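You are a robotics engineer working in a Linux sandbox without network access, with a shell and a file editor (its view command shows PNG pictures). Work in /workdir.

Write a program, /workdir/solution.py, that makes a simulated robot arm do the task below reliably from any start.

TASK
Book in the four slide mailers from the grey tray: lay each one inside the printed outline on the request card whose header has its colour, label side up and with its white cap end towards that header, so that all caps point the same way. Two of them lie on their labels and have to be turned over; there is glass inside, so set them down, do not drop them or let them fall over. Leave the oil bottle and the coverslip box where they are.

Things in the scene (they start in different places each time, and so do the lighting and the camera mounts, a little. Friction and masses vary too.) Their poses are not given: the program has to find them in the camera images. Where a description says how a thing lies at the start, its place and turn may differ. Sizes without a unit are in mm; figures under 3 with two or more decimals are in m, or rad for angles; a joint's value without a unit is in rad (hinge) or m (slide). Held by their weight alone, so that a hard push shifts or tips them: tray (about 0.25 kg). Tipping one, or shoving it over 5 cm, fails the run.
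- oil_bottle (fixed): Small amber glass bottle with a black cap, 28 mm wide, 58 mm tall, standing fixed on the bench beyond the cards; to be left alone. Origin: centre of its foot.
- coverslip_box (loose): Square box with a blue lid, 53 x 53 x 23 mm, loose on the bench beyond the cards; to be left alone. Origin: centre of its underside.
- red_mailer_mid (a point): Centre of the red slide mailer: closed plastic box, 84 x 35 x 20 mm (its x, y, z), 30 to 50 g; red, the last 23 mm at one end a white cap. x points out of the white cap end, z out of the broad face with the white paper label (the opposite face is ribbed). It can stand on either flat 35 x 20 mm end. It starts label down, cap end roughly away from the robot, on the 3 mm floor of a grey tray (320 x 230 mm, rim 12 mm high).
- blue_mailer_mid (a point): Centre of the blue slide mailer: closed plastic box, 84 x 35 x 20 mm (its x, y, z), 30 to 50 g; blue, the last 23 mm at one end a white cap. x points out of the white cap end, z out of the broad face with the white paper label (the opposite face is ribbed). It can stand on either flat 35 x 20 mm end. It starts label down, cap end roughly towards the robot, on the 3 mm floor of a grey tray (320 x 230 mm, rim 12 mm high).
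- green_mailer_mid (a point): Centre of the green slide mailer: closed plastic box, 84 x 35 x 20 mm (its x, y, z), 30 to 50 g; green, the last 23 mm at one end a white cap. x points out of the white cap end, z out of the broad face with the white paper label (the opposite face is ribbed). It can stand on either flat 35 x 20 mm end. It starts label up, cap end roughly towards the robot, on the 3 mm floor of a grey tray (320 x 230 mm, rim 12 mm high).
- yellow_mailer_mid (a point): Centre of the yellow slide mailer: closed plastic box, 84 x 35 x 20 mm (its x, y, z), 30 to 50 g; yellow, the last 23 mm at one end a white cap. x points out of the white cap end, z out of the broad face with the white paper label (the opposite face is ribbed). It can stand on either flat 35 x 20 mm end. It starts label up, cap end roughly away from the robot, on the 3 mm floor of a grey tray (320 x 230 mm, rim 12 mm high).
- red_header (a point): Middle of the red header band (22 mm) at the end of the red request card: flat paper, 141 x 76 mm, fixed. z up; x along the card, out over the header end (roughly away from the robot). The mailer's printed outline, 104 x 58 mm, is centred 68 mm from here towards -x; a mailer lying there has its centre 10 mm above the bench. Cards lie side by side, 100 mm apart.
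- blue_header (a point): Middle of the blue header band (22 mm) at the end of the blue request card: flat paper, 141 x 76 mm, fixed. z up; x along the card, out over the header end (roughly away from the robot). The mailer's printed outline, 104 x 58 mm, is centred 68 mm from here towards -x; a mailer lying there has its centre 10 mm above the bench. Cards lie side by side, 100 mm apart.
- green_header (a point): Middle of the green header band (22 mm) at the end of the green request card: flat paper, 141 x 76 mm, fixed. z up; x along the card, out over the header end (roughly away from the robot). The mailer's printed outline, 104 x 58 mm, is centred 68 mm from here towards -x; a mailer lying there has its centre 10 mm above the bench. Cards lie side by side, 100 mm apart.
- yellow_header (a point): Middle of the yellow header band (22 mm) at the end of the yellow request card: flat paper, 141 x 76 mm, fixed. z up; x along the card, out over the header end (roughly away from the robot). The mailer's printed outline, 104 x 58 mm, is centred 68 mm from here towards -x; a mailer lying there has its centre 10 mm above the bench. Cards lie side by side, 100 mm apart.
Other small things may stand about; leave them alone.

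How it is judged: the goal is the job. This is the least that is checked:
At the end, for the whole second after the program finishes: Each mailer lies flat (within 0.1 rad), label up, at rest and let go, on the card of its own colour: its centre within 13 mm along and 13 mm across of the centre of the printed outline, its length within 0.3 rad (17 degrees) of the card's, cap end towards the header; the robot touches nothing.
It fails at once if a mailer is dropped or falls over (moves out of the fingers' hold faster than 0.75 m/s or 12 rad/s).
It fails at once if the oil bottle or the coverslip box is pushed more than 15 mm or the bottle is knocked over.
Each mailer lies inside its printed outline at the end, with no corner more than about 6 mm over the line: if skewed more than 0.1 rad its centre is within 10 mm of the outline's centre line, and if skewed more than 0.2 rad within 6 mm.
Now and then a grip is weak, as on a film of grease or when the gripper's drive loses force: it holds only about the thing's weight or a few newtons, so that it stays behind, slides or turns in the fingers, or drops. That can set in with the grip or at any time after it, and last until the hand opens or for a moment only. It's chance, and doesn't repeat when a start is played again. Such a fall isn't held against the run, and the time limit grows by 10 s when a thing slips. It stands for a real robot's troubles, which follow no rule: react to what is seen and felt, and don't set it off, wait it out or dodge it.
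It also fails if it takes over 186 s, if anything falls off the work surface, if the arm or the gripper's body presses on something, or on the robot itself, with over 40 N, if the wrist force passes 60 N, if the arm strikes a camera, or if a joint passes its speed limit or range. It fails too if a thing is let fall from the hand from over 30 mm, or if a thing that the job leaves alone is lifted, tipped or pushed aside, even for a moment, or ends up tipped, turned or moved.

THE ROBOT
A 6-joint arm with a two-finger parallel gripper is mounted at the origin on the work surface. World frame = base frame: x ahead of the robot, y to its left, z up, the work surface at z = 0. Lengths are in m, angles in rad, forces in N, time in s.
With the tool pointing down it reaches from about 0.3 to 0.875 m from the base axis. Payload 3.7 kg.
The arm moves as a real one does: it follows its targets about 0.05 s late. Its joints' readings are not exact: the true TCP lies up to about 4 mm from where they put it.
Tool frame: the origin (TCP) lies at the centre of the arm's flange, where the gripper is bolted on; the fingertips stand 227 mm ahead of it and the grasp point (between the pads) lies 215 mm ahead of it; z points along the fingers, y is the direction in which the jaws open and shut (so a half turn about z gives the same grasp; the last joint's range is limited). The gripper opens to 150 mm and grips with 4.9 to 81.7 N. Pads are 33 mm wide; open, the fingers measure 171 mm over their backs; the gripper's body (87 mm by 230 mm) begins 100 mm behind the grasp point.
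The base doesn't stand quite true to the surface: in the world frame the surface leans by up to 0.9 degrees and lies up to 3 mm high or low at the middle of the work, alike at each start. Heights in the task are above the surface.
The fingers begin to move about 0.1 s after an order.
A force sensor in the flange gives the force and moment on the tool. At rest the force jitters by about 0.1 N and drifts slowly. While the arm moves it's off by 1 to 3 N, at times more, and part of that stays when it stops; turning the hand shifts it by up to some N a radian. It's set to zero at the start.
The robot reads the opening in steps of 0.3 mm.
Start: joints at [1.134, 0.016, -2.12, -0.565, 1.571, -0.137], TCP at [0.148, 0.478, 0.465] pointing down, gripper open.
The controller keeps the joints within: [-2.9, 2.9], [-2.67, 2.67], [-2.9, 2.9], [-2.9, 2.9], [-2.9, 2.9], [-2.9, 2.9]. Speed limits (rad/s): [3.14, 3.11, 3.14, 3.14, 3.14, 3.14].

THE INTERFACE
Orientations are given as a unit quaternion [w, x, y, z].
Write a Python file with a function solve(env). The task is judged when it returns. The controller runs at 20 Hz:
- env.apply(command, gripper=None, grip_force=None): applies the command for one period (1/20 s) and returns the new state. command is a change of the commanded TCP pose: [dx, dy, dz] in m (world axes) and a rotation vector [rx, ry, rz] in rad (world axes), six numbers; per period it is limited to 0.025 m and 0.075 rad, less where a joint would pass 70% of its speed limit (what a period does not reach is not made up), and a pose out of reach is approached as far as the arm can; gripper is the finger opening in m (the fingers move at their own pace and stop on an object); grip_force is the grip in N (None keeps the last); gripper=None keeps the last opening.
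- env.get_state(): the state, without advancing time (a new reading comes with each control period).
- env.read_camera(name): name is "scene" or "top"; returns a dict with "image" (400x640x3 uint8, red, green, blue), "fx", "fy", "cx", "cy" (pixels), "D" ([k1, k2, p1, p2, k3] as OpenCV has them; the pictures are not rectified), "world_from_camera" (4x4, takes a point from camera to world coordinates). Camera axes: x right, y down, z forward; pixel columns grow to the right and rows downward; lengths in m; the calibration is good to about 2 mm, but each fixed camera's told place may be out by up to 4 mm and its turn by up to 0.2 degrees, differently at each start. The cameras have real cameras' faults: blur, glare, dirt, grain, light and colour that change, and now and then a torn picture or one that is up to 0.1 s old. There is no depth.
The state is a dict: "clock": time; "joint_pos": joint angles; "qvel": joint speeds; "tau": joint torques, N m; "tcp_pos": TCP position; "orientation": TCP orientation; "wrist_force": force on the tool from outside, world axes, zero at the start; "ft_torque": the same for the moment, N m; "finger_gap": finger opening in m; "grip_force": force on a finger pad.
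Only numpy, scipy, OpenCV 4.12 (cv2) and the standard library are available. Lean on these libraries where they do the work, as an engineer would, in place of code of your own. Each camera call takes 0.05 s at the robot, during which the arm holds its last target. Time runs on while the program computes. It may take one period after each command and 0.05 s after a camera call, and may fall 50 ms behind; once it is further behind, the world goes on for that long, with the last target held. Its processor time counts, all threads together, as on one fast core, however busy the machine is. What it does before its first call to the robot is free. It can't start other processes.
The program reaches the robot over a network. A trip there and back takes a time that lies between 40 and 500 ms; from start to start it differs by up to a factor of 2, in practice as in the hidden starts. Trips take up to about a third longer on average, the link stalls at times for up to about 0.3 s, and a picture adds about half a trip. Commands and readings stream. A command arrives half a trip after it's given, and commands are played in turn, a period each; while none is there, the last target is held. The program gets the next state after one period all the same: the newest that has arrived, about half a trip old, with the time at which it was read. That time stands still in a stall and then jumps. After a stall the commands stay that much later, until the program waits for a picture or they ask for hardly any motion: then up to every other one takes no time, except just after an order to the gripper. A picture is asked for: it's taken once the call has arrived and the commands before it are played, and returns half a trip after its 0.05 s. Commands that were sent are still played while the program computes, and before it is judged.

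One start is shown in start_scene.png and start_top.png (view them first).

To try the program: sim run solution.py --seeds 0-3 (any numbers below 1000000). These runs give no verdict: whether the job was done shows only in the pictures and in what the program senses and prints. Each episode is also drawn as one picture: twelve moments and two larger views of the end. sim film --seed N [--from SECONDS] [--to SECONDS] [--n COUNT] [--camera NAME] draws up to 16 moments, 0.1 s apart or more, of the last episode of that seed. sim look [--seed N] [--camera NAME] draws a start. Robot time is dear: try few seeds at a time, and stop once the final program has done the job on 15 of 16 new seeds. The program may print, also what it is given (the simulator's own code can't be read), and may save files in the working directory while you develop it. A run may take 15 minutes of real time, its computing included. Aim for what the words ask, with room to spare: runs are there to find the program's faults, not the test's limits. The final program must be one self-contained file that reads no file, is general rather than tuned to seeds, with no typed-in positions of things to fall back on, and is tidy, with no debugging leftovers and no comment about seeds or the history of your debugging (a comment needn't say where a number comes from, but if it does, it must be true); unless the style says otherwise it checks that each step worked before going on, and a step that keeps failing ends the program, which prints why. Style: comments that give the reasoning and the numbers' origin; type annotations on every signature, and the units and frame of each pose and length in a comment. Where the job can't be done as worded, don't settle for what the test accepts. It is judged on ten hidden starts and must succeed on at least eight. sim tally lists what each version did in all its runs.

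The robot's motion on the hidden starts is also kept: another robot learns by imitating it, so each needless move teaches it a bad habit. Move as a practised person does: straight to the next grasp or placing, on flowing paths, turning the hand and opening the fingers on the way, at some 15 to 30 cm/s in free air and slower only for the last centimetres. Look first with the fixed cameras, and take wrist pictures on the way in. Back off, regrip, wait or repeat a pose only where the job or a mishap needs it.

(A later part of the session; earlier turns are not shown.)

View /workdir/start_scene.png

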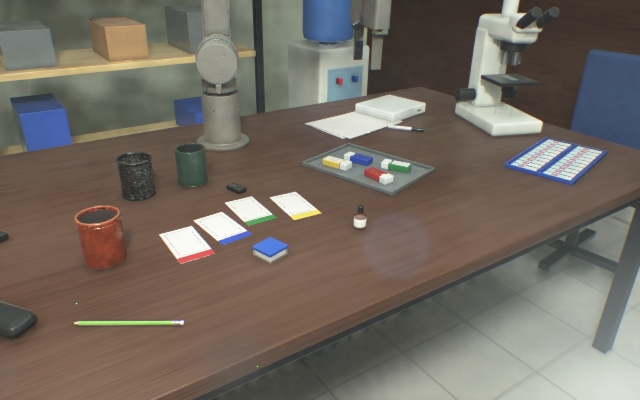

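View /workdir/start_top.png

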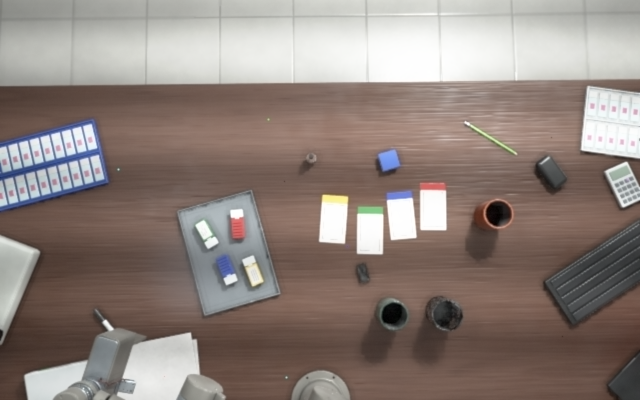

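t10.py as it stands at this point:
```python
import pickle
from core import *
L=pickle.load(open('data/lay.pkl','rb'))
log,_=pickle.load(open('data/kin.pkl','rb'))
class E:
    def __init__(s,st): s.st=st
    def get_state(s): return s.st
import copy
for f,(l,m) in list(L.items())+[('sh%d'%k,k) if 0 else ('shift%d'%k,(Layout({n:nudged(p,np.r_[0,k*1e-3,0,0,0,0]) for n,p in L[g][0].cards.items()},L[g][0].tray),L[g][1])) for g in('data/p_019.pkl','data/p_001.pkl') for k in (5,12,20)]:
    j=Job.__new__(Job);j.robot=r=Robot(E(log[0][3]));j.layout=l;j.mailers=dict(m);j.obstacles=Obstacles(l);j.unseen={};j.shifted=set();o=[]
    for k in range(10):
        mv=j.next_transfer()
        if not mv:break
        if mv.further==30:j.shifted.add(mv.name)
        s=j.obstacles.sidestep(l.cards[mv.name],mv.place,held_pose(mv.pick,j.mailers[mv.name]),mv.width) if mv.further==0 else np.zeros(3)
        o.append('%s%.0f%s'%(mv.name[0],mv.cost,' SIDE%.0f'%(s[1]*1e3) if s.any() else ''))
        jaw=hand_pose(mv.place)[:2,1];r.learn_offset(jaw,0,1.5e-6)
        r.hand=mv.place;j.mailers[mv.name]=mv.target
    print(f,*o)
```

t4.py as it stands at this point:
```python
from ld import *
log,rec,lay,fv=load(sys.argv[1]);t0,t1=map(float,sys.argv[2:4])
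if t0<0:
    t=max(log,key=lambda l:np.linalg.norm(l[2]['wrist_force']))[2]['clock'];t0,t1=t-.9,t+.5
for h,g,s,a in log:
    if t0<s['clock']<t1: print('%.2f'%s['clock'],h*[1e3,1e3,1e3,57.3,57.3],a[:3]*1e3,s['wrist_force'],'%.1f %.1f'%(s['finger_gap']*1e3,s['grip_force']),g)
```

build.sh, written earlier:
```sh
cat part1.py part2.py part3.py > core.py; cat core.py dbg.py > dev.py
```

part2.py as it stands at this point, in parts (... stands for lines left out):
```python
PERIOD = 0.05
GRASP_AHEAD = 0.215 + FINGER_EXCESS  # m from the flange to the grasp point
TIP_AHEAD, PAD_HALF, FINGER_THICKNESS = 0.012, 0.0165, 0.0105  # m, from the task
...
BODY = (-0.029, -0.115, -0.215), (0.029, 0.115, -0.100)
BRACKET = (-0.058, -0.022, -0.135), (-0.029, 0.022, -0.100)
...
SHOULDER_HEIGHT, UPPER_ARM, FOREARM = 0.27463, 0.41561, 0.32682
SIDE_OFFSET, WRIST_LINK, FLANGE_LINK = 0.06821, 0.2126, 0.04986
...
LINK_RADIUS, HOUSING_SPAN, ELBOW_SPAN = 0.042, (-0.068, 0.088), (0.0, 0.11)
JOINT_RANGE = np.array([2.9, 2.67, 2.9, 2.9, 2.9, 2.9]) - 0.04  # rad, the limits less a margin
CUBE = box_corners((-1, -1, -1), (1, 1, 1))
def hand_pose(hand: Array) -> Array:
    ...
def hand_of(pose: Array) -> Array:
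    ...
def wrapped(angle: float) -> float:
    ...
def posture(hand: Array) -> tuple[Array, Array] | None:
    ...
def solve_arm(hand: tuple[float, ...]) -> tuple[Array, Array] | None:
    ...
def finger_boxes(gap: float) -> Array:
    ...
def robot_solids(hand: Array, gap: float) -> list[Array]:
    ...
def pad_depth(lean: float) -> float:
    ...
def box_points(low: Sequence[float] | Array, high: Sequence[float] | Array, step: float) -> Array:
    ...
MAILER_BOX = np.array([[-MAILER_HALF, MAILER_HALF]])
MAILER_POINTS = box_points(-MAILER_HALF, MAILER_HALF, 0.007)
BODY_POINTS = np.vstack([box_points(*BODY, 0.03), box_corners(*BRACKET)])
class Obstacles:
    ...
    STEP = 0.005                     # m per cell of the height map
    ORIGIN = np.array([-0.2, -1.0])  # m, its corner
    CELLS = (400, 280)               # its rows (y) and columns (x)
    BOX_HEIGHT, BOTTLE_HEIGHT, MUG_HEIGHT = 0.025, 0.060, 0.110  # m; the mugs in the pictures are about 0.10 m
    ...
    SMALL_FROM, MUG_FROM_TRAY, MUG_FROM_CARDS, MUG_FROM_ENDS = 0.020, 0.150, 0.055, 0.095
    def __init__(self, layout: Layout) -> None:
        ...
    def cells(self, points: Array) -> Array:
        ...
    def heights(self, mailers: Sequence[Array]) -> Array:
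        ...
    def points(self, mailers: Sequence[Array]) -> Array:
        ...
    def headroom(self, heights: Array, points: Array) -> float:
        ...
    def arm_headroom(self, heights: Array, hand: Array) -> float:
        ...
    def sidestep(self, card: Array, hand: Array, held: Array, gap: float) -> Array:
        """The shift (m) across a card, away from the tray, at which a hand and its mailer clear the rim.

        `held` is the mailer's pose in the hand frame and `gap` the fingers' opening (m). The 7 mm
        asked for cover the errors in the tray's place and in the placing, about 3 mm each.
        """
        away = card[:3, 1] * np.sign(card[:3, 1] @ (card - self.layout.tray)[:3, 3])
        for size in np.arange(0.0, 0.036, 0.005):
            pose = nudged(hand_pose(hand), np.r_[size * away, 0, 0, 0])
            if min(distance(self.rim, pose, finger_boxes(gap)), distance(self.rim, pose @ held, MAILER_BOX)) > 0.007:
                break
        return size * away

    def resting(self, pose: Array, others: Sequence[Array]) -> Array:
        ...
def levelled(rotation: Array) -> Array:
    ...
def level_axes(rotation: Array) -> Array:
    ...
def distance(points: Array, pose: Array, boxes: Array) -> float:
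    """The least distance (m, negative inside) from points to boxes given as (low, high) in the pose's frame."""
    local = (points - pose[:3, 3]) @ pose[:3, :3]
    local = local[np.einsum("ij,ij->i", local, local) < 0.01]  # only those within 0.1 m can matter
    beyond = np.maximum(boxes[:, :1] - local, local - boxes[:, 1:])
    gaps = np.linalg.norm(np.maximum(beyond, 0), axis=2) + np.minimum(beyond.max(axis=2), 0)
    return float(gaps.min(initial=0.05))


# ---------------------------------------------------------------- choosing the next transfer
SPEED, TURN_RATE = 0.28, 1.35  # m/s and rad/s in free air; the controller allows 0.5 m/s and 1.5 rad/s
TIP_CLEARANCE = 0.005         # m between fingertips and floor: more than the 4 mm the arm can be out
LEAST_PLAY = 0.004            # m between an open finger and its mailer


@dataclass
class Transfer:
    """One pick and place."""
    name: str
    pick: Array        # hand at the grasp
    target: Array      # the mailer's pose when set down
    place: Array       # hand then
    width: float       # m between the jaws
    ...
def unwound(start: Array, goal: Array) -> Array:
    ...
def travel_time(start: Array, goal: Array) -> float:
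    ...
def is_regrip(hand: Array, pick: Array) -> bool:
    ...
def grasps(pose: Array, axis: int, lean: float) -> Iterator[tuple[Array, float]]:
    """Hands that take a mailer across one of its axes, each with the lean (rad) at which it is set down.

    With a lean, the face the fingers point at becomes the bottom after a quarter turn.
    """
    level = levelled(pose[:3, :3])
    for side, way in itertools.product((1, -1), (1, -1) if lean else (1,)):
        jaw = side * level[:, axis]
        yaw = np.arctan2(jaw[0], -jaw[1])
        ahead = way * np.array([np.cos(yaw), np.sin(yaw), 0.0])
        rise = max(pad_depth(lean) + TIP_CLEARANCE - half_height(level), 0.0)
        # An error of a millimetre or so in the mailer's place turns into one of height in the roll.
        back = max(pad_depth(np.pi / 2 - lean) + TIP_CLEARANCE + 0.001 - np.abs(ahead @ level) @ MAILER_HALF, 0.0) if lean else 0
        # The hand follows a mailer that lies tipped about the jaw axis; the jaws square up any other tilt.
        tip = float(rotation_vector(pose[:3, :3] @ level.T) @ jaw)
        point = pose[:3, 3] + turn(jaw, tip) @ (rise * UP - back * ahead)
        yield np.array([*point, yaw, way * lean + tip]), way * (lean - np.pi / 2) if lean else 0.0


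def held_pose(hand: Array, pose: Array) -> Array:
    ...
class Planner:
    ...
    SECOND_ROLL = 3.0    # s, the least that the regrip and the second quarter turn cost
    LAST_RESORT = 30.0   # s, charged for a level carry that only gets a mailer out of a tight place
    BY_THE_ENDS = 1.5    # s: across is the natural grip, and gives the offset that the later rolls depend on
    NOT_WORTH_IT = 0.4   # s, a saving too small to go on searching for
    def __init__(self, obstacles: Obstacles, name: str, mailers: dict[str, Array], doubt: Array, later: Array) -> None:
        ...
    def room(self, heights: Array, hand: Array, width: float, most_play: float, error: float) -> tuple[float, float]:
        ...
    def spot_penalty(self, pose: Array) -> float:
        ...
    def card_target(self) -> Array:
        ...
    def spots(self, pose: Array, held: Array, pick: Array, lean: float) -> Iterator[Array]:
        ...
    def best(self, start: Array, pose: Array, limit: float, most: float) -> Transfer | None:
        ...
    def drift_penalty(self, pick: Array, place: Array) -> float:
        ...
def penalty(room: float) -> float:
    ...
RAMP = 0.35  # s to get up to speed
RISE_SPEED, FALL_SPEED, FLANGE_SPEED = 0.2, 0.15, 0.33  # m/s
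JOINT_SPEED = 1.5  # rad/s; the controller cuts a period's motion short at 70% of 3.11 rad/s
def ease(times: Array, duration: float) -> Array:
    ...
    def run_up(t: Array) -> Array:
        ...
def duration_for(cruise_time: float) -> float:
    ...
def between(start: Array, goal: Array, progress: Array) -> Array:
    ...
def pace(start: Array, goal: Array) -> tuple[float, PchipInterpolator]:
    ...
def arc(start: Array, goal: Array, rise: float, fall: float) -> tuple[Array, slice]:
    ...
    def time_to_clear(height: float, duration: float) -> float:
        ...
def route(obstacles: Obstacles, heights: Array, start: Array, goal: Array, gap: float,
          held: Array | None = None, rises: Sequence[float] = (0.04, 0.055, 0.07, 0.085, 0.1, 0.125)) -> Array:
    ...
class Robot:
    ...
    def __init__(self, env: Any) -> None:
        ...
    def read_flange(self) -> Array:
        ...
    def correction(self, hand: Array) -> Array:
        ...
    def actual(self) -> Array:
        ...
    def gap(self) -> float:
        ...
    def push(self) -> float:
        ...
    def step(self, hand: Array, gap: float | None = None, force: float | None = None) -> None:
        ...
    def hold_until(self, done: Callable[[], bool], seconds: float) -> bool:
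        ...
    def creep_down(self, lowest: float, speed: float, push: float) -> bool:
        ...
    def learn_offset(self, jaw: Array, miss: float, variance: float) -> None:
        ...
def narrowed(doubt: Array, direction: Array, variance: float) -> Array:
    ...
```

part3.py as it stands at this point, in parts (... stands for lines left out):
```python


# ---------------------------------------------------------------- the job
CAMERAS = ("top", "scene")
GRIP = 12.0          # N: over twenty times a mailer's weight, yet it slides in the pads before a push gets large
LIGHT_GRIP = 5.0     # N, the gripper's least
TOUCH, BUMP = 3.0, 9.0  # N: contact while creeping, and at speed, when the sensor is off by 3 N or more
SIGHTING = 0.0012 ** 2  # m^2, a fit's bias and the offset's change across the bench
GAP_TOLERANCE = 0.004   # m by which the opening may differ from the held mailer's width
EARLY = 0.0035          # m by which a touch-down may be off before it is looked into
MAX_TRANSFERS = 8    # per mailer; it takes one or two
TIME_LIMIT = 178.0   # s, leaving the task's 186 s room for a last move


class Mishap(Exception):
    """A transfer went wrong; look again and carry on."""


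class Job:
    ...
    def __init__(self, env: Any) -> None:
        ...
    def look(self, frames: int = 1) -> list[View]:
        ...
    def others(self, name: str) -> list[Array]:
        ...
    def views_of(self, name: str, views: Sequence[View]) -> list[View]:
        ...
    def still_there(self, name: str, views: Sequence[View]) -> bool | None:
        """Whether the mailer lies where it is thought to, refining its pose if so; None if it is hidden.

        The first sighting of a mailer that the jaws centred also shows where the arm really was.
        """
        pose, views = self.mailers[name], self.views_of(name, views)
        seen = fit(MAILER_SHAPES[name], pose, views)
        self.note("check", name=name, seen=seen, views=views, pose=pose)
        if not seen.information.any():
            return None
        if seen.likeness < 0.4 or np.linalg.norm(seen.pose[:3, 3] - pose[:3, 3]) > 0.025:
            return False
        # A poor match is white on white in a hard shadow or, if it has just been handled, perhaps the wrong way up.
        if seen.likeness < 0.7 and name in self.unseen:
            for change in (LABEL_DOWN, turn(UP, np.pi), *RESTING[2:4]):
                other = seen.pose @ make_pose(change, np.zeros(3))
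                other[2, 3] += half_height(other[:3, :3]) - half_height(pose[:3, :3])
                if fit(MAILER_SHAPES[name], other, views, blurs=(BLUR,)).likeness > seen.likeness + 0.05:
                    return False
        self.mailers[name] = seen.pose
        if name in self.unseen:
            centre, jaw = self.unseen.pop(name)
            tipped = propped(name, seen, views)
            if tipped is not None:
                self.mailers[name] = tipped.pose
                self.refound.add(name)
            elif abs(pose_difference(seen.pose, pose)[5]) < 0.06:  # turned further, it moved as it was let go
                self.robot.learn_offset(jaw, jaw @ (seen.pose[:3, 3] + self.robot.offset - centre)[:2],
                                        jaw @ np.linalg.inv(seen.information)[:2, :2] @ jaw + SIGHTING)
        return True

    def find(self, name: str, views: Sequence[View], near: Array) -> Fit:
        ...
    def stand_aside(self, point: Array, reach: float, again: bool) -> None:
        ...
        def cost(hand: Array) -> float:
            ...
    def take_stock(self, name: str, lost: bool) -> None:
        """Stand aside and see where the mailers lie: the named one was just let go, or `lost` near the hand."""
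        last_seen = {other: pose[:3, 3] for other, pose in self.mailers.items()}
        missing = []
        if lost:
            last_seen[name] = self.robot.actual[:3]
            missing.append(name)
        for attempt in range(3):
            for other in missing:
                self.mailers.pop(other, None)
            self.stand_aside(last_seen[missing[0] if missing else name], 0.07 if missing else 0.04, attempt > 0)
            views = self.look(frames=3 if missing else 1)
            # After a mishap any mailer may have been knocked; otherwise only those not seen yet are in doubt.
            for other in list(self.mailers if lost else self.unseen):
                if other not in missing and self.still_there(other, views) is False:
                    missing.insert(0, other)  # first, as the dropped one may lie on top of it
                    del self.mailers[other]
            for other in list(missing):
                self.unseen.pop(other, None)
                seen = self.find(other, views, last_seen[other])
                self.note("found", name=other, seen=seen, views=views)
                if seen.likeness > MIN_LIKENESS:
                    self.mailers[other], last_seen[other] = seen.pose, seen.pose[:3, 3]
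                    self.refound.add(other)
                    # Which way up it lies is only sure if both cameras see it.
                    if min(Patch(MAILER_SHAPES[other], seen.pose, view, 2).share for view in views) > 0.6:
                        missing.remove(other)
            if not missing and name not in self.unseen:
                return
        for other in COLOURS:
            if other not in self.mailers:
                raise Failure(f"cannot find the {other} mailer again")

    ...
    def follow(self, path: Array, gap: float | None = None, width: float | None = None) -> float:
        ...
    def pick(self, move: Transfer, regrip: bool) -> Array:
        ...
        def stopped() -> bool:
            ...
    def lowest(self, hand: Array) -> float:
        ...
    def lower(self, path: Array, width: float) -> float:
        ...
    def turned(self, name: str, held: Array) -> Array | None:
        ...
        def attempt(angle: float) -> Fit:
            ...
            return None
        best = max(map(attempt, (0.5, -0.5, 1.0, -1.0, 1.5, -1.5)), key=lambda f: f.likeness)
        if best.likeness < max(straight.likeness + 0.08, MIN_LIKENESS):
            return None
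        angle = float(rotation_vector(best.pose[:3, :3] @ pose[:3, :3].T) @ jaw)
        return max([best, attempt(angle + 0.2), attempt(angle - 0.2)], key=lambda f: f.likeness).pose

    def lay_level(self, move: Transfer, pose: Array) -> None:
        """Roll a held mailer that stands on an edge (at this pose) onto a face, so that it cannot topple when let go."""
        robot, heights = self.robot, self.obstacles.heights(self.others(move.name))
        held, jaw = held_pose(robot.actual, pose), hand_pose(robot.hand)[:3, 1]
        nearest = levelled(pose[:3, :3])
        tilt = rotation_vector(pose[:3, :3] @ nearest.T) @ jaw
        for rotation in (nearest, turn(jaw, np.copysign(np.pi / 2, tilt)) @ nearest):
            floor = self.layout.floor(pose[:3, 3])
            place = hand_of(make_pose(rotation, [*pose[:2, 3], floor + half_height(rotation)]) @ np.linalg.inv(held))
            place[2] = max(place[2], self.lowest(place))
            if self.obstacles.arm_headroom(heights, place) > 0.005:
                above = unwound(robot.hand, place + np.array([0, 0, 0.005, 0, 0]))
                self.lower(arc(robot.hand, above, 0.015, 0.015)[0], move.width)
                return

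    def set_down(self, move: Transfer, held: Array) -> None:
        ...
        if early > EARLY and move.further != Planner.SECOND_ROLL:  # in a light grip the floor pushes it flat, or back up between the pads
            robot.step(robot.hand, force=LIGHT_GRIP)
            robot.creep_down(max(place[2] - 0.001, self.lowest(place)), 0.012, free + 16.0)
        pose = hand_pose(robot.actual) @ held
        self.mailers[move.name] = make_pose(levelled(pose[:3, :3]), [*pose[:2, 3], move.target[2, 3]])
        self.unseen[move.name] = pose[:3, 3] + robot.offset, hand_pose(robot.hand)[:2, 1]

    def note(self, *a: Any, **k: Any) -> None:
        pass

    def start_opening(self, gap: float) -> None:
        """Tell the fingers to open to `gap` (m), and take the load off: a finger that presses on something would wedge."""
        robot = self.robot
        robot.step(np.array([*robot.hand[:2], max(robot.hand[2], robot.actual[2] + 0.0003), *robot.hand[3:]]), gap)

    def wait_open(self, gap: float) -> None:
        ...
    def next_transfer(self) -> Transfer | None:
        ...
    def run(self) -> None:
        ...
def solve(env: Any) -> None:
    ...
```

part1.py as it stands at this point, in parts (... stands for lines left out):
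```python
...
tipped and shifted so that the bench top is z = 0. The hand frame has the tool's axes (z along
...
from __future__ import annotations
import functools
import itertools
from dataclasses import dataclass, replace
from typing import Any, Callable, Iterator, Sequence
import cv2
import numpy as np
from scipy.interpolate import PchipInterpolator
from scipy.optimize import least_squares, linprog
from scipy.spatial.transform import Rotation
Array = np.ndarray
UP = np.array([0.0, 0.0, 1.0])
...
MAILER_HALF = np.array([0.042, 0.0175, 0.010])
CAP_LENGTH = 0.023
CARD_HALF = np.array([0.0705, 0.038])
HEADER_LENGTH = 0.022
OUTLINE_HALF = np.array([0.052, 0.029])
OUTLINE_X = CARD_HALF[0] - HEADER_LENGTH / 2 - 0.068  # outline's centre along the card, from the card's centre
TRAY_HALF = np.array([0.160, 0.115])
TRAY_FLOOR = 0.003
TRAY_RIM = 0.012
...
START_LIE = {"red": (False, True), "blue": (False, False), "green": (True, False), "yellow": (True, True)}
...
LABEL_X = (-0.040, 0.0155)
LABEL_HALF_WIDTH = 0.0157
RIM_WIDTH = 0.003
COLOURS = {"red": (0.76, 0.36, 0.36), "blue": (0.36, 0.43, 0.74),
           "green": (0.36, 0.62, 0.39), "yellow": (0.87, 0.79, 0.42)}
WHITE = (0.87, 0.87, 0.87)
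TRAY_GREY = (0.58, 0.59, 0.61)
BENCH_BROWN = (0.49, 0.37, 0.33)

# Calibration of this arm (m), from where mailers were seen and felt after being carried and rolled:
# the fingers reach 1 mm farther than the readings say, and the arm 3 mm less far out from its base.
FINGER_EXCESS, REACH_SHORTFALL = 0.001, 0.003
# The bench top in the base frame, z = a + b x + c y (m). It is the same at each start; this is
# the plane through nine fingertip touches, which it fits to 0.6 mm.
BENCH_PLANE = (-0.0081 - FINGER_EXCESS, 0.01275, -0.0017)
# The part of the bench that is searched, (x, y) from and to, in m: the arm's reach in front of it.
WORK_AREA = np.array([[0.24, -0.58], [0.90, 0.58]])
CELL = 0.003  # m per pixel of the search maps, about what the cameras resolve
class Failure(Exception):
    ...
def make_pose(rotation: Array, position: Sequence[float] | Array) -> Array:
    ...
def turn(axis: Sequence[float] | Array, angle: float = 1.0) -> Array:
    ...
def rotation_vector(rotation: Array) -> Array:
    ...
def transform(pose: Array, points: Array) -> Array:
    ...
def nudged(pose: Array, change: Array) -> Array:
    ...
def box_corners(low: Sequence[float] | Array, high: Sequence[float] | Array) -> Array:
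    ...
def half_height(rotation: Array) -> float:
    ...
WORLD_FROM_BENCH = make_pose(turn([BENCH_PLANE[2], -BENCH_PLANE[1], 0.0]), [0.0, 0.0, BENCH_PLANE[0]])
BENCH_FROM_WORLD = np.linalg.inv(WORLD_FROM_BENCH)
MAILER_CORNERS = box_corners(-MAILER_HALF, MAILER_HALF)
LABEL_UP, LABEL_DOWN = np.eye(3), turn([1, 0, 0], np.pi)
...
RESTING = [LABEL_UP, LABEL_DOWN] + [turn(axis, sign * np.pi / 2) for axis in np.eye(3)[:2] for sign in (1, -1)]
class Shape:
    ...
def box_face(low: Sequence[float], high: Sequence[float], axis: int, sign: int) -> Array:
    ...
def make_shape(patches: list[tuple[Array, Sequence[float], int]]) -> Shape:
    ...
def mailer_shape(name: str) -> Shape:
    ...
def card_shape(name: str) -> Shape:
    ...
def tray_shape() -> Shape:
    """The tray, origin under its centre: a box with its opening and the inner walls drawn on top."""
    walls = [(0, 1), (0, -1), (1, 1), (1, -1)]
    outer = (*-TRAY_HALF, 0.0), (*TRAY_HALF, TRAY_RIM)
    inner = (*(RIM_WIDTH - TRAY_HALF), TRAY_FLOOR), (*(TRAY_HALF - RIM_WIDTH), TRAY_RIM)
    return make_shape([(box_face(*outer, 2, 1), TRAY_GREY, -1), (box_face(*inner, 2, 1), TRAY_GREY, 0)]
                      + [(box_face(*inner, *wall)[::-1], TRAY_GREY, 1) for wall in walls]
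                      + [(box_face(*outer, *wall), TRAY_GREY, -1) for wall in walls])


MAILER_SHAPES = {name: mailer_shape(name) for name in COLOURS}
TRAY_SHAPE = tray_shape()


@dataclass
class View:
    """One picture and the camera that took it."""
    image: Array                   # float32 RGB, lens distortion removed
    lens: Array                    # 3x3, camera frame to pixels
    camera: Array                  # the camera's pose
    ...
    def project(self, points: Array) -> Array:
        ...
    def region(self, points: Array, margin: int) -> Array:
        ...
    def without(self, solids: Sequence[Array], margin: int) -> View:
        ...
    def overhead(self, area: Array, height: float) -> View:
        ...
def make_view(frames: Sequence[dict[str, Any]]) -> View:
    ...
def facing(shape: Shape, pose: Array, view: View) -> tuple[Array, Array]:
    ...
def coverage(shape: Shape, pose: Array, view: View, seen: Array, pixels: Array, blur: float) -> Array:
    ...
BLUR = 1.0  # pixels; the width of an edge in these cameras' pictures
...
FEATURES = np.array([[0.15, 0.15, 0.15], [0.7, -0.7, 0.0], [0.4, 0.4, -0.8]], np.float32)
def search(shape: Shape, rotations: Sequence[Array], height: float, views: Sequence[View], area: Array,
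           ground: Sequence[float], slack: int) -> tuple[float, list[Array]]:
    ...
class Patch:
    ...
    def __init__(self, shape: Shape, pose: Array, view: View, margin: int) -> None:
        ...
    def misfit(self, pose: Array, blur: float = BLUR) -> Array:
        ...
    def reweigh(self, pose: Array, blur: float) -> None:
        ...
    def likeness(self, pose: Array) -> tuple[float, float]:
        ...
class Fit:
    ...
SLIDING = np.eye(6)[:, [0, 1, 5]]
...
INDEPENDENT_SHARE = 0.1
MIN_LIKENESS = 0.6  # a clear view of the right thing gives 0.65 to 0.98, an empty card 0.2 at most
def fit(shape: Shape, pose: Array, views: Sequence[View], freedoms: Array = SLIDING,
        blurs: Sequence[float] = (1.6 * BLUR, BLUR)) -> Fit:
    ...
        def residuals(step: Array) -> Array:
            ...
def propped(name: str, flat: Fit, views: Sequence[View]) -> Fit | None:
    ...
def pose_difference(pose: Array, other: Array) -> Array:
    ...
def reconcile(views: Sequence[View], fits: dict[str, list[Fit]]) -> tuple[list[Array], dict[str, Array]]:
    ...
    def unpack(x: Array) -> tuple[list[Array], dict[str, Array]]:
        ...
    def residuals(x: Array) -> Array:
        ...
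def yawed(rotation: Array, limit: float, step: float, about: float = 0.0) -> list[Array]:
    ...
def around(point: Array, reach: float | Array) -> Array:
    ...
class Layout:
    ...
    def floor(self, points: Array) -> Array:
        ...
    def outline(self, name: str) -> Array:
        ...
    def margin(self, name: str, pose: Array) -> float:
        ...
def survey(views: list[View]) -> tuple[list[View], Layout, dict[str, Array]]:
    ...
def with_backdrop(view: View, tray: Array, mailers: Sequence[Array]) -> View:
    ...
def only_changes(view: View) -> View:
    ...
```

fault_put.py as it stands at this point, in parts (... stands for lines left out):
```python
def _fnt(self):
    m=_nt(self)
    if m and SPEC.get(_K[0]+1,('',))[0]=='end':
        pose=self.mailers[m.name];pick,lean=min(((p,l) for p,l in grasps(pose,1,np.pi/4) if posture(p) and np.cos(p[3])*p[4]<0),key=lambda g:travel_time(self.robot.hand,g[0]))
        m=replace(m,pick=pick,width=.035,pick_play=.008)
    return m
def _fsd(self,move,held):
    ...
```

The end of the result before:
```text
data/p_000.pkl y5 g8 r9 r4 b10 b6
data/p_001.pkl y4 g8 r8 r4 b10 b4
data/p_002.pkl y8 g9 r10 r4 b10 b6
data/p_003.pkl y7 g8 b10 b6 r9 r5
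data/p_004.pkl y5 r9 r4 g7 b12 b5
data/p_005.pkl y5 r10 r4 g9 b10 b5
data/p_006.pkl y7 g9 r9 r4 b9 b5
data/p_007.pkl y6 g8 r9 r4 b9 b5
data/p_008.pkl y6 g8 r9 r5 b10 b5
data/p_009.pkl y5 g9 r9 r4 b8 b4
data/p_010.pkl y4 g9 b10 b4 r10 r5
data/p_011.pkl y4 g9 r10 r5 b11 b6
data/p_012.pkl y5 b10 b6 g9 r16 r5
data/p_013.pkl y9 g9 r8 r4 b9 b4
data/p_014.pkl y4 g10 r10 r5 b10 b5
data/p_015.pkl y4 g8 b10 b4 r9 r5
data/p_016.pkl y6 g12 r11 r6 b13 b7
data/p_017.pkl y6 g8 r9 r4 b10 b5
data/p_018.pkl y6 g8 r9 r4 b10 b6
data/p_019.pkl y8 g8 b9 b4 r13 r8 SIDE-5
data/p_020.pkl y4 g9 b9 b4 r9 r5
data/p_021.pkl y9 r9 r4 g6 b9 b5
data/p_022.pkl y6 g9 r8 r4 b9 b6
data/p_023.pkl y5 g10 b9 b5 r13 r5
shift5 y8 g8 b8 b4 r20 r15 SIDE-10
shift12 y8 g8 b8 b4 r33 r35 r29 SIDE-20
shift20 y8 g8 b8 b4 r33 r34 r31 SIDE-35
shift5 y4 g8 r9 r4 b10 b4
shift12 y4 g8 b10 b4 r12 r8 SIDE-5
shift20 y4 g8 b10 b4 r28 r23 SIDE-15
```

```bash
cd /workdir; python - <<'EOF'
s=open('part2.py').read()
s=s.replace("np.arange(0.0, 0.036, 0.005)","(0.0, 0.012, 0.024, 0.036)").replace("MAILER_BOX)) > 0.007","MAILER_BOX)) > 0.008").replace('''The 7 mm
        asked for cover the errors in the tray's place and in the placing, about 3 mm each.''','''The 8 mm
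        asked for are half the rim's width and about 3 mm each for errors in the tray's place and the placing.''')
open('part2.py','w').write(s)
EOF
sh build.sh; python t10.py | grep SIDE; sim run dev.py --seeds 19; sim tally | tail -2
```

```text
data/p_019.pkl y8 g8 b9 b4 r13 r8 SIDE-12
shift5 y8 g8 b8 b4 r20 r15 SIDE-12
shift12 y8 g8 b8 b4 r33 r35 r29 SIDE-24
shift20 y8 g8 b8 b4 r33 r34 r31 SIDE-36
shift12 y4 g8 b10 b4 r12 r8 SIDE-12
shift20 y4 g8 b10 b4 r28 r23 SIDE-24
seed 19: ran (43.91 s, 2.27 s of it while the program computed)
  peaks (forces smoothed over 0.04 s; joint_speed as a share of its limit): {'wrist_N': 11.58, 'joint_speed': 0.49}
  printed:
    0.0 plan yellow w84 pick [576.9  37.3  20.   52.1   0. ] place [ 533.9 -346.6   17.    94.5    0. ] play 12 6 cost 7.8 
    8.6   set early 0.6 push 3.4 off [0. 0.]
    8.6 plan green w35 pick [527.9 222.7  20.  145.6   0. ] place [ 535.9 -253.4   17.     4.     0. ] play 12 6 cost 8.5 
    12.2    check yellow like 0.73 [1.7 1.9 0.3]
    15.6   set early 0.0 push 10.8 off [-1.5 -0.1]
    15.7 plan blue w84 pick [486.9 127.3  28.2  39.6 -45. ] place [497.6 193.1  29.2 -70.4  45. ] play 11 6 cost 8.5 
    18.8    check green like 0.79 [0.7 0.9 0.1]
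    22.3   set early -0.1 push 3.8 off [-1.5 -0.8]
    22.6    turn [8.4 8.5 7.8 3.6 6.6 2.4 5.  2.3 3.9] [ 0.  -0.9]
    22.8 plan blue w84 pick [509.1 163.5  28.2 -70.4 -45. ] place [ 527.6 -135.8   26.2  -88.3   45. ] play 8 6 cost 3.9 
    27.6   set early 0.7 push 4.6 off [-1.5 -0.8]
    27.6 plan red w84 pick [641.9 143.2  28.2  62.2 -45. ] place [606.5  80.   29.2  62.2  45. ] play 8 6 cost 13.6 
    31.5    check blue like 0.77 [-0.3 -0.3 -0.1]
    34.9   set early -2.6 push 4.5 off [-1.3 -0.8]
    35.2    turn [9.3 9.  8.4 8.1 5.7 1.4 3.9 2.2 3.5] [ 1.  -2.4]
    35.4 plan red w84 pick [621.9 108.5  28.2  62.3 -45. ] place [551.8 -64.1  26.2  90.1  45. ] play 8 6 cost 8.4 
    40.8   set early 1.7 push 3.0 off [-1.3 -0.8]
    42.4    check red like 0.82 [0.8 4.4 0.2]
    DONE 42.4
    red [-4.  -0.2  0.2] margin 5.9 | blue [ 0.3 -0.5 -0.1] margin 9.7 | green [1.7 0.7 0.1] margin 8.3 | yellow [2.1 2.4 0.3] margin 7.6 | weak [(37.9, 5.1)] off [-1.6 -0.8  0. ]
    id 558
seed 19 drawn, picture: /workdir/pics/film_55_19.png
1 run
version 15, dev.py: 1 runs, on seeds 19; peak wrist force 12 N, highest fall 1 mm, largest shift of a thing to be left alone 5 mm
The program as it stands hasn't run.
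```

View /workdir/pics/film_55_19.png

```bash
cd /workdir; python t4.py 558 39.9 41.5
```

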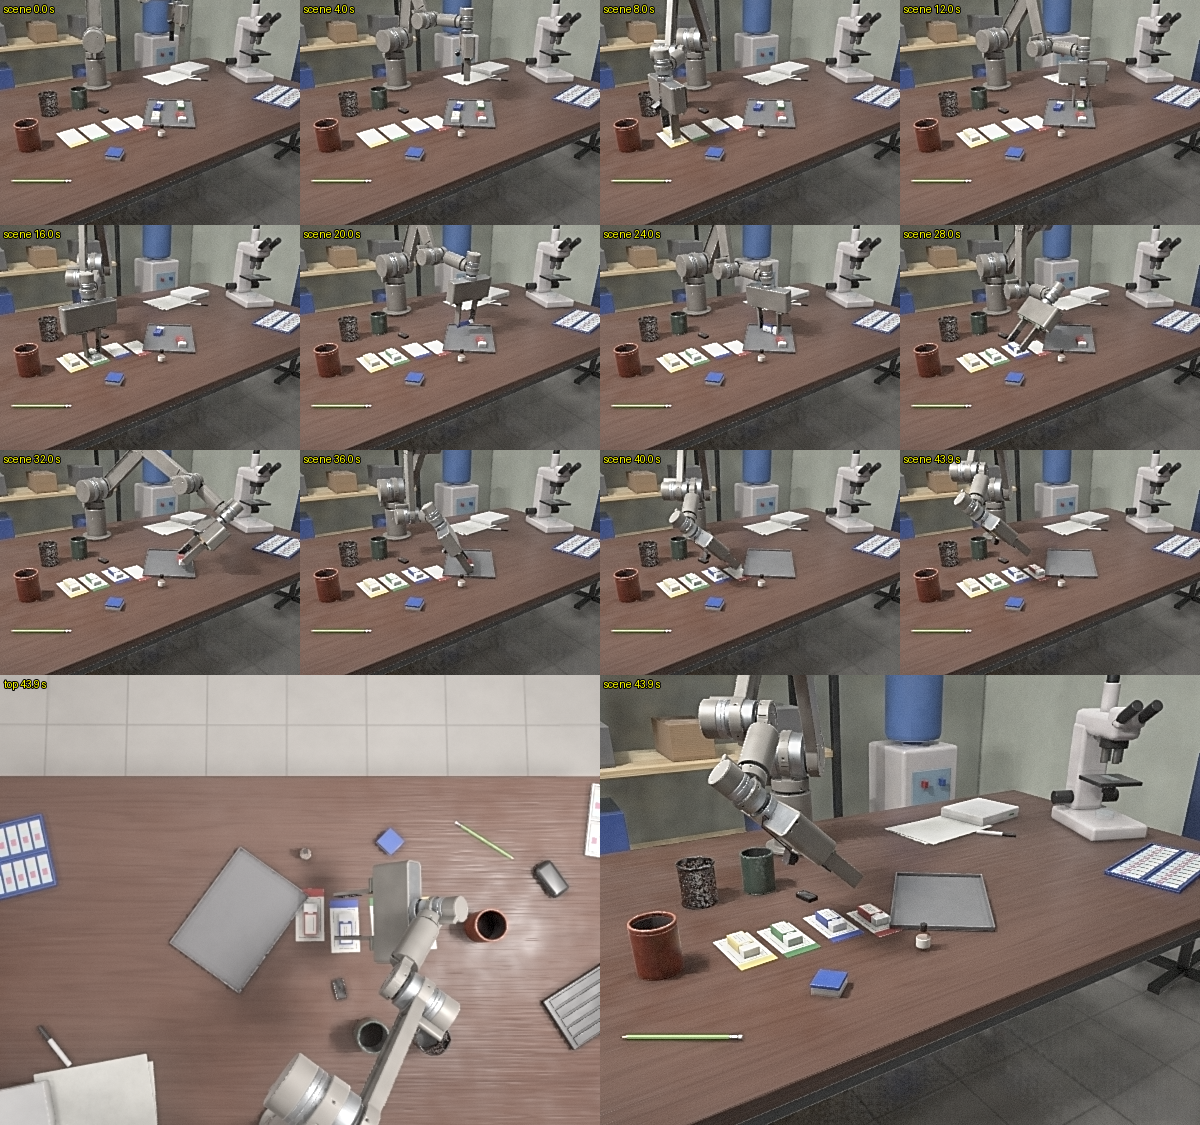

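```text
39.91 [551.8 -76.3  52.   90.1  45.1] [554.6 -78.4  68.6] [ 0.7 -1.   0.7] 83.9 12.0 None
39.96 [551.8 -76.3  45.5  90.1  45.1] [554.6 -79.2  64.6] [ 0.7 -1.   1.1] 83.9 12.0 None
40.01 [551.8 -76.3  39.4  90.1  45.1] [553.7 -78.5  58.4] [-0.1  0.4 -0.1] 83.9 12.0 None
40.06 [551.8 -76.3  34.5  90.1  45.1] [552.9 -77.8  51.1] [0.2 0.5 0.4] 83.9 12.0 None
40.11 [551.8 -76.3  31.   90.1  45.1] [551.9 -76.8  43.7] [ 0.6 -0.1 -0.5] 83.9 12.0 None
40.16 [551.8 -76.3  29.2  90.1  45.1] [551.1 -76.1  37.2] [-0.3  0.4 -0.5] 83.9 12.0 None
40.21 [551.8 -76.3  28.7  90.1  45.1] [550.7 -75.7  32.4] [ 0.1 -0.2 -1.6] 83.9 12.0 None
40.26 [551.8 -76.3  28.6  90.1  45.1] [550.6 -75.5  29.5] [ 0.8  0.3 -1. ] 83.9 12.0 None
40.31 [551.8 -75.7  28.6  90.1  45.1] [550.8 -75.5  28.5] [ 0.3  0.1 -0.5] 83.9 12.0 None
40.36 [551.8 -72.6  28.6  90.1  45.1] [551.1 -75.5  28.6] [ 0.5 -0.2  0.5] 83.9 12.0 None
40.41 [551.8 -67.8  28.6  90.1  45.1] [551.4 -75.4  28.8] [ 0.3  0.1 -0.3] 83.9 12.0 None
40.46 [551.8 -64.8  28.6  90.1  45.1] [552.3 -74.3  29.3] [ 0.5 -1.4 -0.3] 83.9 12.0 None
40.51 [551.8 -64.3  28.6  90.1  45.1] [552.8 -70.7  29.8] [ 0.  -1.4  0.5] 83.9 12.0 None
40.56 [551.8 -64.3  28.   90.1  45.1] [552.3 -66.   29.7] [-0.6 -0.3  0. ] 83.9 12.0 None
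40.61 [551.8 -64.3  27.4  90.1  45.1] [551.2 -62.9  29.3] [-0.8  0.6 -0.7] 83.9 12.0 None
40.66 [551.8 -64.3  26.8  90.1  45.1] [551.1 -62.3  29.1] [-0.8 -0.1 -0. ] 83.9 12.0 None
40.71 [551.8 -64.3  26.6  90.1  45.1] [551.6 -62.6  29.1] [-0.7 -0.1  0.4] 83.9 12.0 None
40.76 [551.8 -64.3  26.6  90.1  45.1] [551.9 -62.8  28.7] [-0.5  0.  -0.1] 83.9 12.0 None
40.81 [551.8 -64.3  26.2  90.1  45.1] [552.  -62.9  28.3] [-1.3 -0.   2.6] 83.9 12.0 None
40.86 [551.8 -64.3  28.6  90.1  45.1] [552.1 -63.   28.2] [-1.5  0.2  5. ] 83.9 12.0 0.096
40.91 [551.8 -64.3  28.6  90.1  45.1] [552.4 -63.2  28.2] [-0.8  0.4  6.8] 83.9 12.0 None
40.96 [551.8 -64.3  28.6  90.1  45.1] [552.3 -63.4  28.5] [0.3 0.7 0. ] 83.9 12.0 None
41.01 [551.8 -64.3  28.6  90.1  45.1] [552.1 -63.5  29. ] [0.1 0.2 0.4] 85.1 0.0 None
41.06 [551.8 -64.3  28.6  90.1  45.1] [552.2 -63.7  29.3] [0.1 0.1 0.5] 90.9 0.0 None
41.11 [551.8 -64.3  28.6  90.1  45.1] [552.1 -63.7  29.2] [0.4 0.2 0. ] 94.2 0.0 None
41.16 [551.8 -64.3  28.7  90.1  45.1] [552.  -63.7  29.2] [ 0.1  0.4 -0. ] 95.5 0.0 None
41.21 [551.8 -64.3  29.9  90.1  45.1] [551.9 -63.8  29.2] [-0.1  0.4 -0.3] 95.8 0.0 None
41.26 [551.8 -64.3  32.7  90.1  45.1] [551.8 -63.7  29.2] [ 0.3  0.3 -0.3] 95.8 0.0 None
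41.31 [551.8 -64.3  37.7  90.1  45.1] [551.5 -63.6  29.6] [ 0.1  0.5 -0.6] 96.1 0.0 None
41.36 [551.8 -64.3  44.9  90.1  45.1] [551.1 -63.4  31.2] [ 0.3  0.4 -2. ] 96.1 0.0 None
41.41 [551.8 -64.3  53.7  90.1  45.1] [550.7 -63.3  34.9] [ 0.2 -0.6 -1. ] 96.1 0.0 None
41.46 [551.8 -64.3  63.6  90.1  45.1] [550.6 -63.2  41. ] [ 0.1 -0.5 -1.4] 96.1 0.0 None
```

```bash
cd /workdir; cat > mk.py <<'EOF'
import re
s=''.join(open(f'part{i}.py').read() for i in (1,2,3))
s=s.replace('''    def note(self, *a: Any, **k: Any) -> None:
        pass

''','')
s=''.join(l for l in s.splitlines(True) if 'self.note(' not in l)
open('solution.py','w').write(s)
EOF
python mk.py; awk 'length>120{print FNR": "length": "$0}' solution.py; python -m pyflakes solution.py; python - <<'EOF'
import ast,re
s=open('/workdir/solution.py').read();t=ast.parse(s)
for n in ast.walk(t):
    if isinstance(n,ast.FunctionDef):
        if n.returns is None or any(a.annotation is None and a.arg!='self' for a in n.args.args): print('annot',n.name)
        if not ast.get_docstring(n): print('nodoc',n.name)
names={n.id for n in ast.walk(t) if isinstance(n,ast.Name)}|{n.name for n in ast.walk(t) if isinstance(n,(ast.FunctionDef,ast.ClassDef))}|{n.attr for n in ast.walk(t) if isinstance(n,ast.Attribute)}|{a.name for n in ast.walk(t) if isinstance(n,(ast.Import,ast.ImportFrom)) for a in n.names}
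own={n.id for n in ast.walk(t) if isinstance(n,ast.Name) and isinstance(n.ctx,ast.Store)}|{n.name for n in ast.walk(t) if isinstance(n,ast.FunctionDef)}|{n.attr for n in ast.walk(t) if isinstance(n,ast.Attribute) and isinstance(n.ctx,ast.Store)}|{a.name for n in ast.walk(t) if isinstance(n,(ast.Import,ast.ImportFrom)) for a in n.names}
print([n for n in own if len(re.findall(r'\b'+n+r'\b',s))<2])
for f in ast.walk(t):
    if isinstance(f,ast.FunctionDef):
        st={n.id for n in ast.walk(f) if isinstance(n,ast.Name) and isinstance(n.ctx,ast.Store)}|{a.arg for a in f.args.args};ld={n.id for n in ast.walk(f) if isinstance(n,ast.Name) and isinstance(n.ctx,ast.Load)}
        if st-ld-{'_'}: print(f.name,st-ld)
EOF
```

```text
520: 132:     floor = view.region(transform(tray, box_corners((*(0.008 - TRAY_HALF), TRAY_FLOOR), (*(TRAY_HALF - 0.008), TRAY_FLOOR))), 0) > 0
525: 125:         total, weight = (cv2.blur(cv2.blur(values, (21, 21)), (21, 21)) for values in (view.image * known[..., None], known))
680: 122:         self.fixed = np.select([far, off & beyond, off], [self.MUG_HEIGHT, self.BOTTLE_HEIGHT, self.BOX_HEIGHT], TRAY_RIM)
815: 129:         back = max(pad_depth(np.pi / 2 - lean) + TIP_CLEARANCE + 0.001 - np.abs(ahead @ level) @ MAILER_HALF, 0.0) if lean else 0
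921: 125:                 pick_play, tightness = self.room(self.heights if most else self.wider, pick, width, 0.006 + 2 * error, error)
1020: 122:     t_rise, t_across, t_fall = duration_for(rise / RISE_SPEED), duration_for(cruise_time), duration_for(fall / FALL_SPEED)
1229: 126:                 pose = search(shape, yawed(face, np.pi, np.pi / 10)[1:], half_height(face), changes, area, TRAY_GREY, 1)[1][0]
1246: 124:         """Lift the hand to where it hides little within `reach` (m) of a point (m); `again` asks for another such place."""
1336: 121:             if robot.hand[2] > above[2] + 0.002 or (careful and robot.creep_down(move.pick[2], 0.025, free + 2 * TOUCH)):
1399: 121:         """Roll a held mailer that stands on an edge (at this pose) onto a face, so that it cannot topple when let go."""
1423: 121:         path = route(self.obstacles, self.obstacles.heights(self.others(move.name)), robot.hand, beside, robot.gap, held)
1435: 138:         if early > EARLY and move.further != Planner.SECOND_ROLL:  # in a light grip the floor pushes it flat, or back up between the pads
1443: 123:         """Tell the fingers to open to `gap` (m), and take the load off: a finger that presses on something would wedge."""
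nodoc __init__
nodoc unpack
nodoc residuals
nodoc __init__
nodoc run_up
nodoc time_to_clear
nodoc __init__
nodoc __init__
nodoc residuals
nodoc cost
nodoc stopped
nodoc attempt
['annotations', 'numpy']
```

```bash
cd /workdir; export OMP_NUM_THREADS=1 OPENBLAS_NUM_THREADS=1; cat > /tmp/e.py <<'EOF'
def edit(f,pairs):
    s=open(f).read()
    for a,b in pairs:
        assert s.count(a)==1,a
        s=s.replace(a,b)
    open(f,'w').write(s)
edit('part1.py',[
('''    floor = view.region(transform(tray, box_corners((*(0.008 - TRAY_HALF), TRAY_FLOOR), (*(TRAY_HALF - 0.008), TRAY_FLOOR))), 0) > 0
''','''    inner = TRAY_HALF - 0.008  # m, clear of the rim's blurred edge
    floor = view.region(transform(tray, box_corners((*-inner, TRAY_FLOOR), (*inner, TRAY_FLOOR))), 0) > 0
'''),
('''for values in (view.image * known[..., None], known))''','''
                         for values in (view.image * known[..., None], known))'''),
('''(21, 21)), (21, 21)) \n''','''(21, 21)), (21, 21))\n'''),
('''    camera: Array                  # the camera's pose''','''    camera: Array                  # the camera's pose, bench frame'''),
('''    pose: Array
    information: Array  # inverse covariance of the fitted freedoms''','''    pose: Array         # bench frame, m
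    information: Array  # inverse covariance of the fitted freedoms (m, rad)'''),
('''# Calibration of this arm (m), from where mailers were seen and felt after being carried and rolled:
# the fingers reach 1 mm farther than the readings say, and the arm 3 mm less far out from its base.''',
'''# Calibration of this arm (m), estimated from where mailers were seen and felt after being carried and rolled:
# the fingers reach about 1 mm farther than the readings say, and the arm about 3 mm less far out from its base.'''),
])
edit('part2.py',[
('''        self.fixed = np.select([far, off & beyond, off], [self.MUG_HEIGHT, self.BOTTLE_HEIGHT, self.BOX_HEIGHT], TRAY_RIM)''',
'''        self.fixed = np.select([far, off & beyond, off], [self.MUG_HEIGHT, self.BOTTLE_HEIGHT, self.BOX_HEIGHT],
                               default=TRAY_RIM)'''),
('''        rise = max(pad_depth(lean) + TIP_CLEARANCE - half_height(level), 0.0)
        # An error of a millimetre or so in the mailer's place turns into one of height in the roll.
        back = max(pad_depth(np.pi / 2 - lean) + TIP_CLEARANCE + 0.001 - np.abs(ahead @ level) @ MAILER_HALF, 0.0) if lean else 0
''','''        # The grasp point is above and behind the centre, so that the fingertips clear the floor before and
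        # after the roll. The extra millimetre is for an error of place, which the roll turns into one of height.
        rise = max(pad_depth(lean) + TIP_CLEARANCE - half_height(level), 0.0)
        rolled_half = np.abs(ahead @ level) @ MAILER_HALF
        back = max(pad_depth(np.pi / 2 - lean) + TIP_CLEARANCE + 0.001 - rolled_half, 0.0) if lean else 0.0
'''),
('''                pick_play, tightness = self.room(self.heights if most else self.wider, pick, width, 0.006 + 2 * error, error)''',
'''                heights = self.heights if most else self.wider
                pick_play, tightness = self.room(heights, pick, width, 0.006 + 2 * error, error)'''),
('''    t_rise, t_across, t_fall = duration_for(rise / RISE_SPEED), duration_for(cruise_time), duration_for(fall / FALL_SPEED)''',
'''    t_rise, t_across, t_fall = map(duration_for, (rise / RISE_SPEED, cruise_time, fall / FALL_SPEED))'''),
('''SPEED, TURN_RATE = 0.28, 1.35  # m/s and rad/s in free air; the controller allows 0.5 m/s and 1.5 rad/s
TIP_CLEARANCE = 0.005         # m between fingertips and floor: more than the 4 mm the arm can be out
LEAST_PLAY = 0.004            # m between''','''SPEED, TURN_RATE = 0.28, 1.35  # m/s and rad/s in free air; the controller allows 0.5 m/s and 1.5 rad/s
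TIP_CLEARANCE = 0.005          # m between fingertips and floor: more than the 4 mm the arm can be out
LEAST_PLAY = 0.004             # m between'''),
('''    """One pick and place."""''','''    """One pick and place; hands and poses are in the bench frame (m, rad)."""'''),
])
edit('part3.py',[
('''GRIP = 12.0          # N: over twenty times a mailer's weight, yet it slides in the pads before a push gets large
LIGHT_GRIP = 5.0     # N, the gripper's least
TOUCH, BUMP = 3.0, 9.0  # N: contact while creeping, and at speed, when the sensor is off by 3 N or more
SIGHTING = 0.0012 ** 2  # m^2, a fit's bias and the offset's change across the bench
GAP_TOLERANCE = 0.004   # m by which the opening may differ from the held mailer's width
EARLY = 0.0035          # m by which a touch-down may be off before it is looked into
MAX_TRANSFERS = 8    # per mailer; it takes one or two
TIME_LIMIT = 178.0   # s,''','''GRIP = 12.0             # N: over twenty times a mailer's weight, yet it slides in the pads before a push gets large
LIGHT_GRIP = 5.0        # N, about the gripper's least
TOUCH, BUMP = 3.0, 9.0  # N: contact while creeping, and at speed, when the sensor is off by 3 N or more
SIGHTING = 0.0012 ** 2  # m^2, a fit's bias and the offset's change across the bench
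GAP_TOLERANCE = 0.004   # m by which the opening may differ from the held mailer's width
EARLY = 0.0035          # m by which a touch-down may be off before it is looked into
MAX_TRANSFERS = 8       # per mailer; it takes one or two
TIME_LIMIT = 178.0      # s,'''),
('''                pose = search(shape, yawed(face, np.pi, np.pi / 10)[1:], half_height(face), changes, area, TRAY_GREY, 1)[1][0]
''','''                rotations = yawed(face, np.pi, np.pi / 10)[1:]
                pose = search(shape, rotations, half_height(face), changes, area, TRAY_GREY, 1)[1][0]
'''),
('''        """Lift the hand to where it hides little within `reach` (m) of a point (m); `again` asks for another such place."""''',
'''        """Lift the hand to where it hides little within `reach` (m) of a point (m); farther if asked `again`."""'''),
('''            if robot.hand[2] > above[2] + 0.002 or (careful and robot.creep_down(move.pick[2], 0.025, free + 2 * TOUCH)):''',
'''            bumped = robot.hand[2] > above[2] + 0.002
            if bumped or (careful and robot.creep_down(move.pick[2], 0.025, free + 2 * TOUCH)):'''),
('''        """Roll a held mailer that stands on an edge (at this pose) onto a face, so that it cannot topple when let go."""''',
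'''        """Roll a held mailer that stands on an edge (at this pose) onto a face, lest it topple when let go."""'''),
('''        path = route(self.obstacles, self.obstacles.heights(self.others(move.name)), robot.hand, beside, robot.gap, held)
''','''        heights = self.obstacles.heights(self.others(move.name))
        path = route(self.obstacles, heights, robot.hand, beside, robot.gap, held)
'''),
('''        if early > EARLY and move.further != Planner.SECOND_ROLL:  # in a light grip the floor pushes it flat, or back up between the pads
''','''        if early > EARLY and move.further != Planner.SECOND_ROLL:
            # In a light grip the floor pushes it flat, or back up between the pads.
'''),
('''        """Tell the fingers to open to `gap` (m), and take the load off: a finger that presses on something would wedge."""''',
'''        """Tell the fingers to open to `gap` (m), and take the load off: a finger that presses down would wedge."""'''),
('''            self.stand_aside(last_seen[missing[0] if missing else name], 0.07 if missing else 0.04, attempt > 0)''',
'''            wanted = missing[0] if missing else name if name in self.unseen else next(iter(self.unseen), name)
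            self.stand_aside(last_seen[wanted], 0.07 if missing else 0.04, attempt > 0)'''),
('''            if not missing and name not in self.unseen:
                return
        for other in COLOURS:
            if other not in self.mailers:
                raise Failure(f"cannot find the {other} mailer again")''','''            # After a mishap, mailers that are merely hidden can wait for a later look.
            if not missing and (lost or not self.unseen):
                return
        for other in COLOURS:
            if other not in self.mailers or (other in self.unseen and not lost):
                raise Failure(f"cannot see where the {other} mailer lies")'''),
])
EOF
python /tmp/e.py; sh build.sh; python mk.py; awk 'length>120' solution.py; grep -n -i "seed\|debug\|note(" solution.py; python t10.py | head -3
python - <<'EOF'
s=open('/workdir/fault_put.py').read()
s=s.replace("if posture(p) and np.cos(p[3])*p[4]<0)","if posture(p))")
open('/workdir/fault_put.py','w').write(s)
EOF
(cat dev.py fault_put.py; echo 'SPEC={1:("rim",0,-.125,0.1),4:("stay",),6:("stay",)}') > f1.py; sim run f1.py --seeds 12
```

```text
data/p_000.pkl y5 g8 r9 r4 b10 b6
data/p_001.pkl y4 g8 r8 r4 b10 b4
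data/p_002.pkl y8 g9 r10 r4 b10 b6
seed 12: ran (73.03 s, 6.79 s of it while the program computed)
  peaks (forces smoothed over 0.04 s; joint_speed as a share of its limit): {'wrist_N': 11.95, 'joint_speed': 0.5}
  printed:
    0.0 plan yellow w35 pick [517.1 287.7  20.   -1.7   0. ] place [573.1 -43.6  17.    6.4   0. ] play 12 6 cost 4.6 
    INJECT ('rim', 0, -0.125, 0.1) yellow
      left at [567.7 120.4   0. ] [ 0.  0. 10.] 3.981901996213846
    yellow mailer: injected; looking for it
    10.1    check red like 0.94 [ 0.2 -0.2  0.2]
    10.1    check blue like 0.88 [-0.3  0.1  0.5]
    10.1    check green like 0.91 [-0.   0.1 -0.1]
    10.1    found yellow like 0.92 [570.3 107.5  10. ] [ 0.  0. 10.] yaw -13
    10.1 plan green w35 pick [662.4 169.6  20.  -16.2   0. ] place [ 545.5 -143.3   17.   175.1    0. ] play 12 6 cost 13.2 
    17.3   set early -0.0 push 4.1 off [0. 0.]
    17.3 plan blue w84 pick [663.3 266.4  28.2 -90.6 -45. ] place [652.8 246.1  29.2 -70.6  45. ] play 12 6 cost 10.9 
    20.6    check green like 0.69 [5.  1.7 0.4]
    22.9   set early 4.1 push 7.2 off [-0.2 -1.8]
    23.2    turn [8.2 8.4 7.6 2.3 6.1 2.3 4.5 1.1 2.8] [ 1.2 -1.1]
    23.4 plan blue w84 pick [663.9 216.4  28.2 -70.6 -45. ] place [ 559.7 -253.7   26.2   86.5   45. ] play 12 6 cost 6.0 
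    INJECT ('stay',) blue
    blue mailer: it slipped from the fingers; looking for it
    28.1    check red like 0.95 [0.  0.  0.2]
    28.1    check green like 0.77 [ 0.5 -0.3 -0.2]
    28.1    check yellow like 0.92 [-0.1  0.1 -0. ]
    28.1    found blue like 0.90 [661.5 229.5  20.5] [  0. -10.   0.] yaw -159
    28.1 plan blue w84 pick [667.2 214.4  28.2 -69.2 -45. ] place [ 559.7 -253.7   26.2   86.5   45. ] play 11 6 cost 6.1 
    37.5   set early 3.5 push 9.8 off [-0.2 -1.8]
    37.9    turn [6.2 5.1 6.6 4.6 5.6 4.  3.8 0.9 0.4] [-0.5  0.3]
    39.4 plan red w84 pick [ 534.2  194.3   28.2 -112.3  -45. ] place [513.2 269.   29.2 -63.8  45. ] play 12 6 cost 15.4 TIGHT
    46.2    check blue like 0.73 [1.3 0.6 0.1]
    INJECT ('stay',) red
    red mailer: it slipped from the fingers; looking for it
    48.8    check green like 0.77 [ 0.  -0.1 -0.1]
    48.8    check yellow like 0.92 [ 0.3 -0.2  0.3]
    48.8    check blue like 0.72 [0.1 0.1 0.4]
    48.8    found red like 0.94 [540.7 201.5  13. ] [  0.   0. -10.] yaw -21
    48.8 plan yellow w84 pick [ 570.5  107.4   17.  -102.4    0. ] place [573.1 -43.6  17.  -83.6   0. ] play 4 6 cost 8.5 TIGHT
    56.0   set early -0.0 push 11.9 off [-1.2 -1.7]
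    56.0 plan red w84 pick [ 537.6  193.5   28.2 -111.2  -45. ] place [513.2 269.   29.2 -63.8  45. ] play 8 6 cost 9.9 
    60.3    check yellow like 0.68 [1.1 0.2 0.4]
    62.8   set early 2.7 push 3.4 off [-1.7 -1.7]
    63.2    turn [8.5 8.6 7.6 3.2 6.7 2.7 5.4 2.3 4. ] [ 0.5 -1.9]
    63.3 plan red w84 pick [526.6 241.8  28.3 -63.9 -60. ] place [ 493.1 -336.5   24.6  -83.7   30. ] play 8 6 cost 5.1 
    69.4   set early -0.1 push 3.8 off [-1.7 -1.7]
    71.3    check red like 0.79 [-0.8  0.3  0.1]
    DONE 71.3
    green [5.4 1.5 0.2] margin 4.7 | yellow [ 1.4 -0.1  0.4] margin 8.5 | blue [2.1 0.5 0.5] margin 7.7 | red [-0.6  0.1  0.1] margin 9.4 | weak [(6.8, 5.0), (38.0, 5.0)] off [-1.5 -1.7  0. ]
    id 589
seed 12 drawn, picture: /workdir/pics/film_56_12.png
1 run
```

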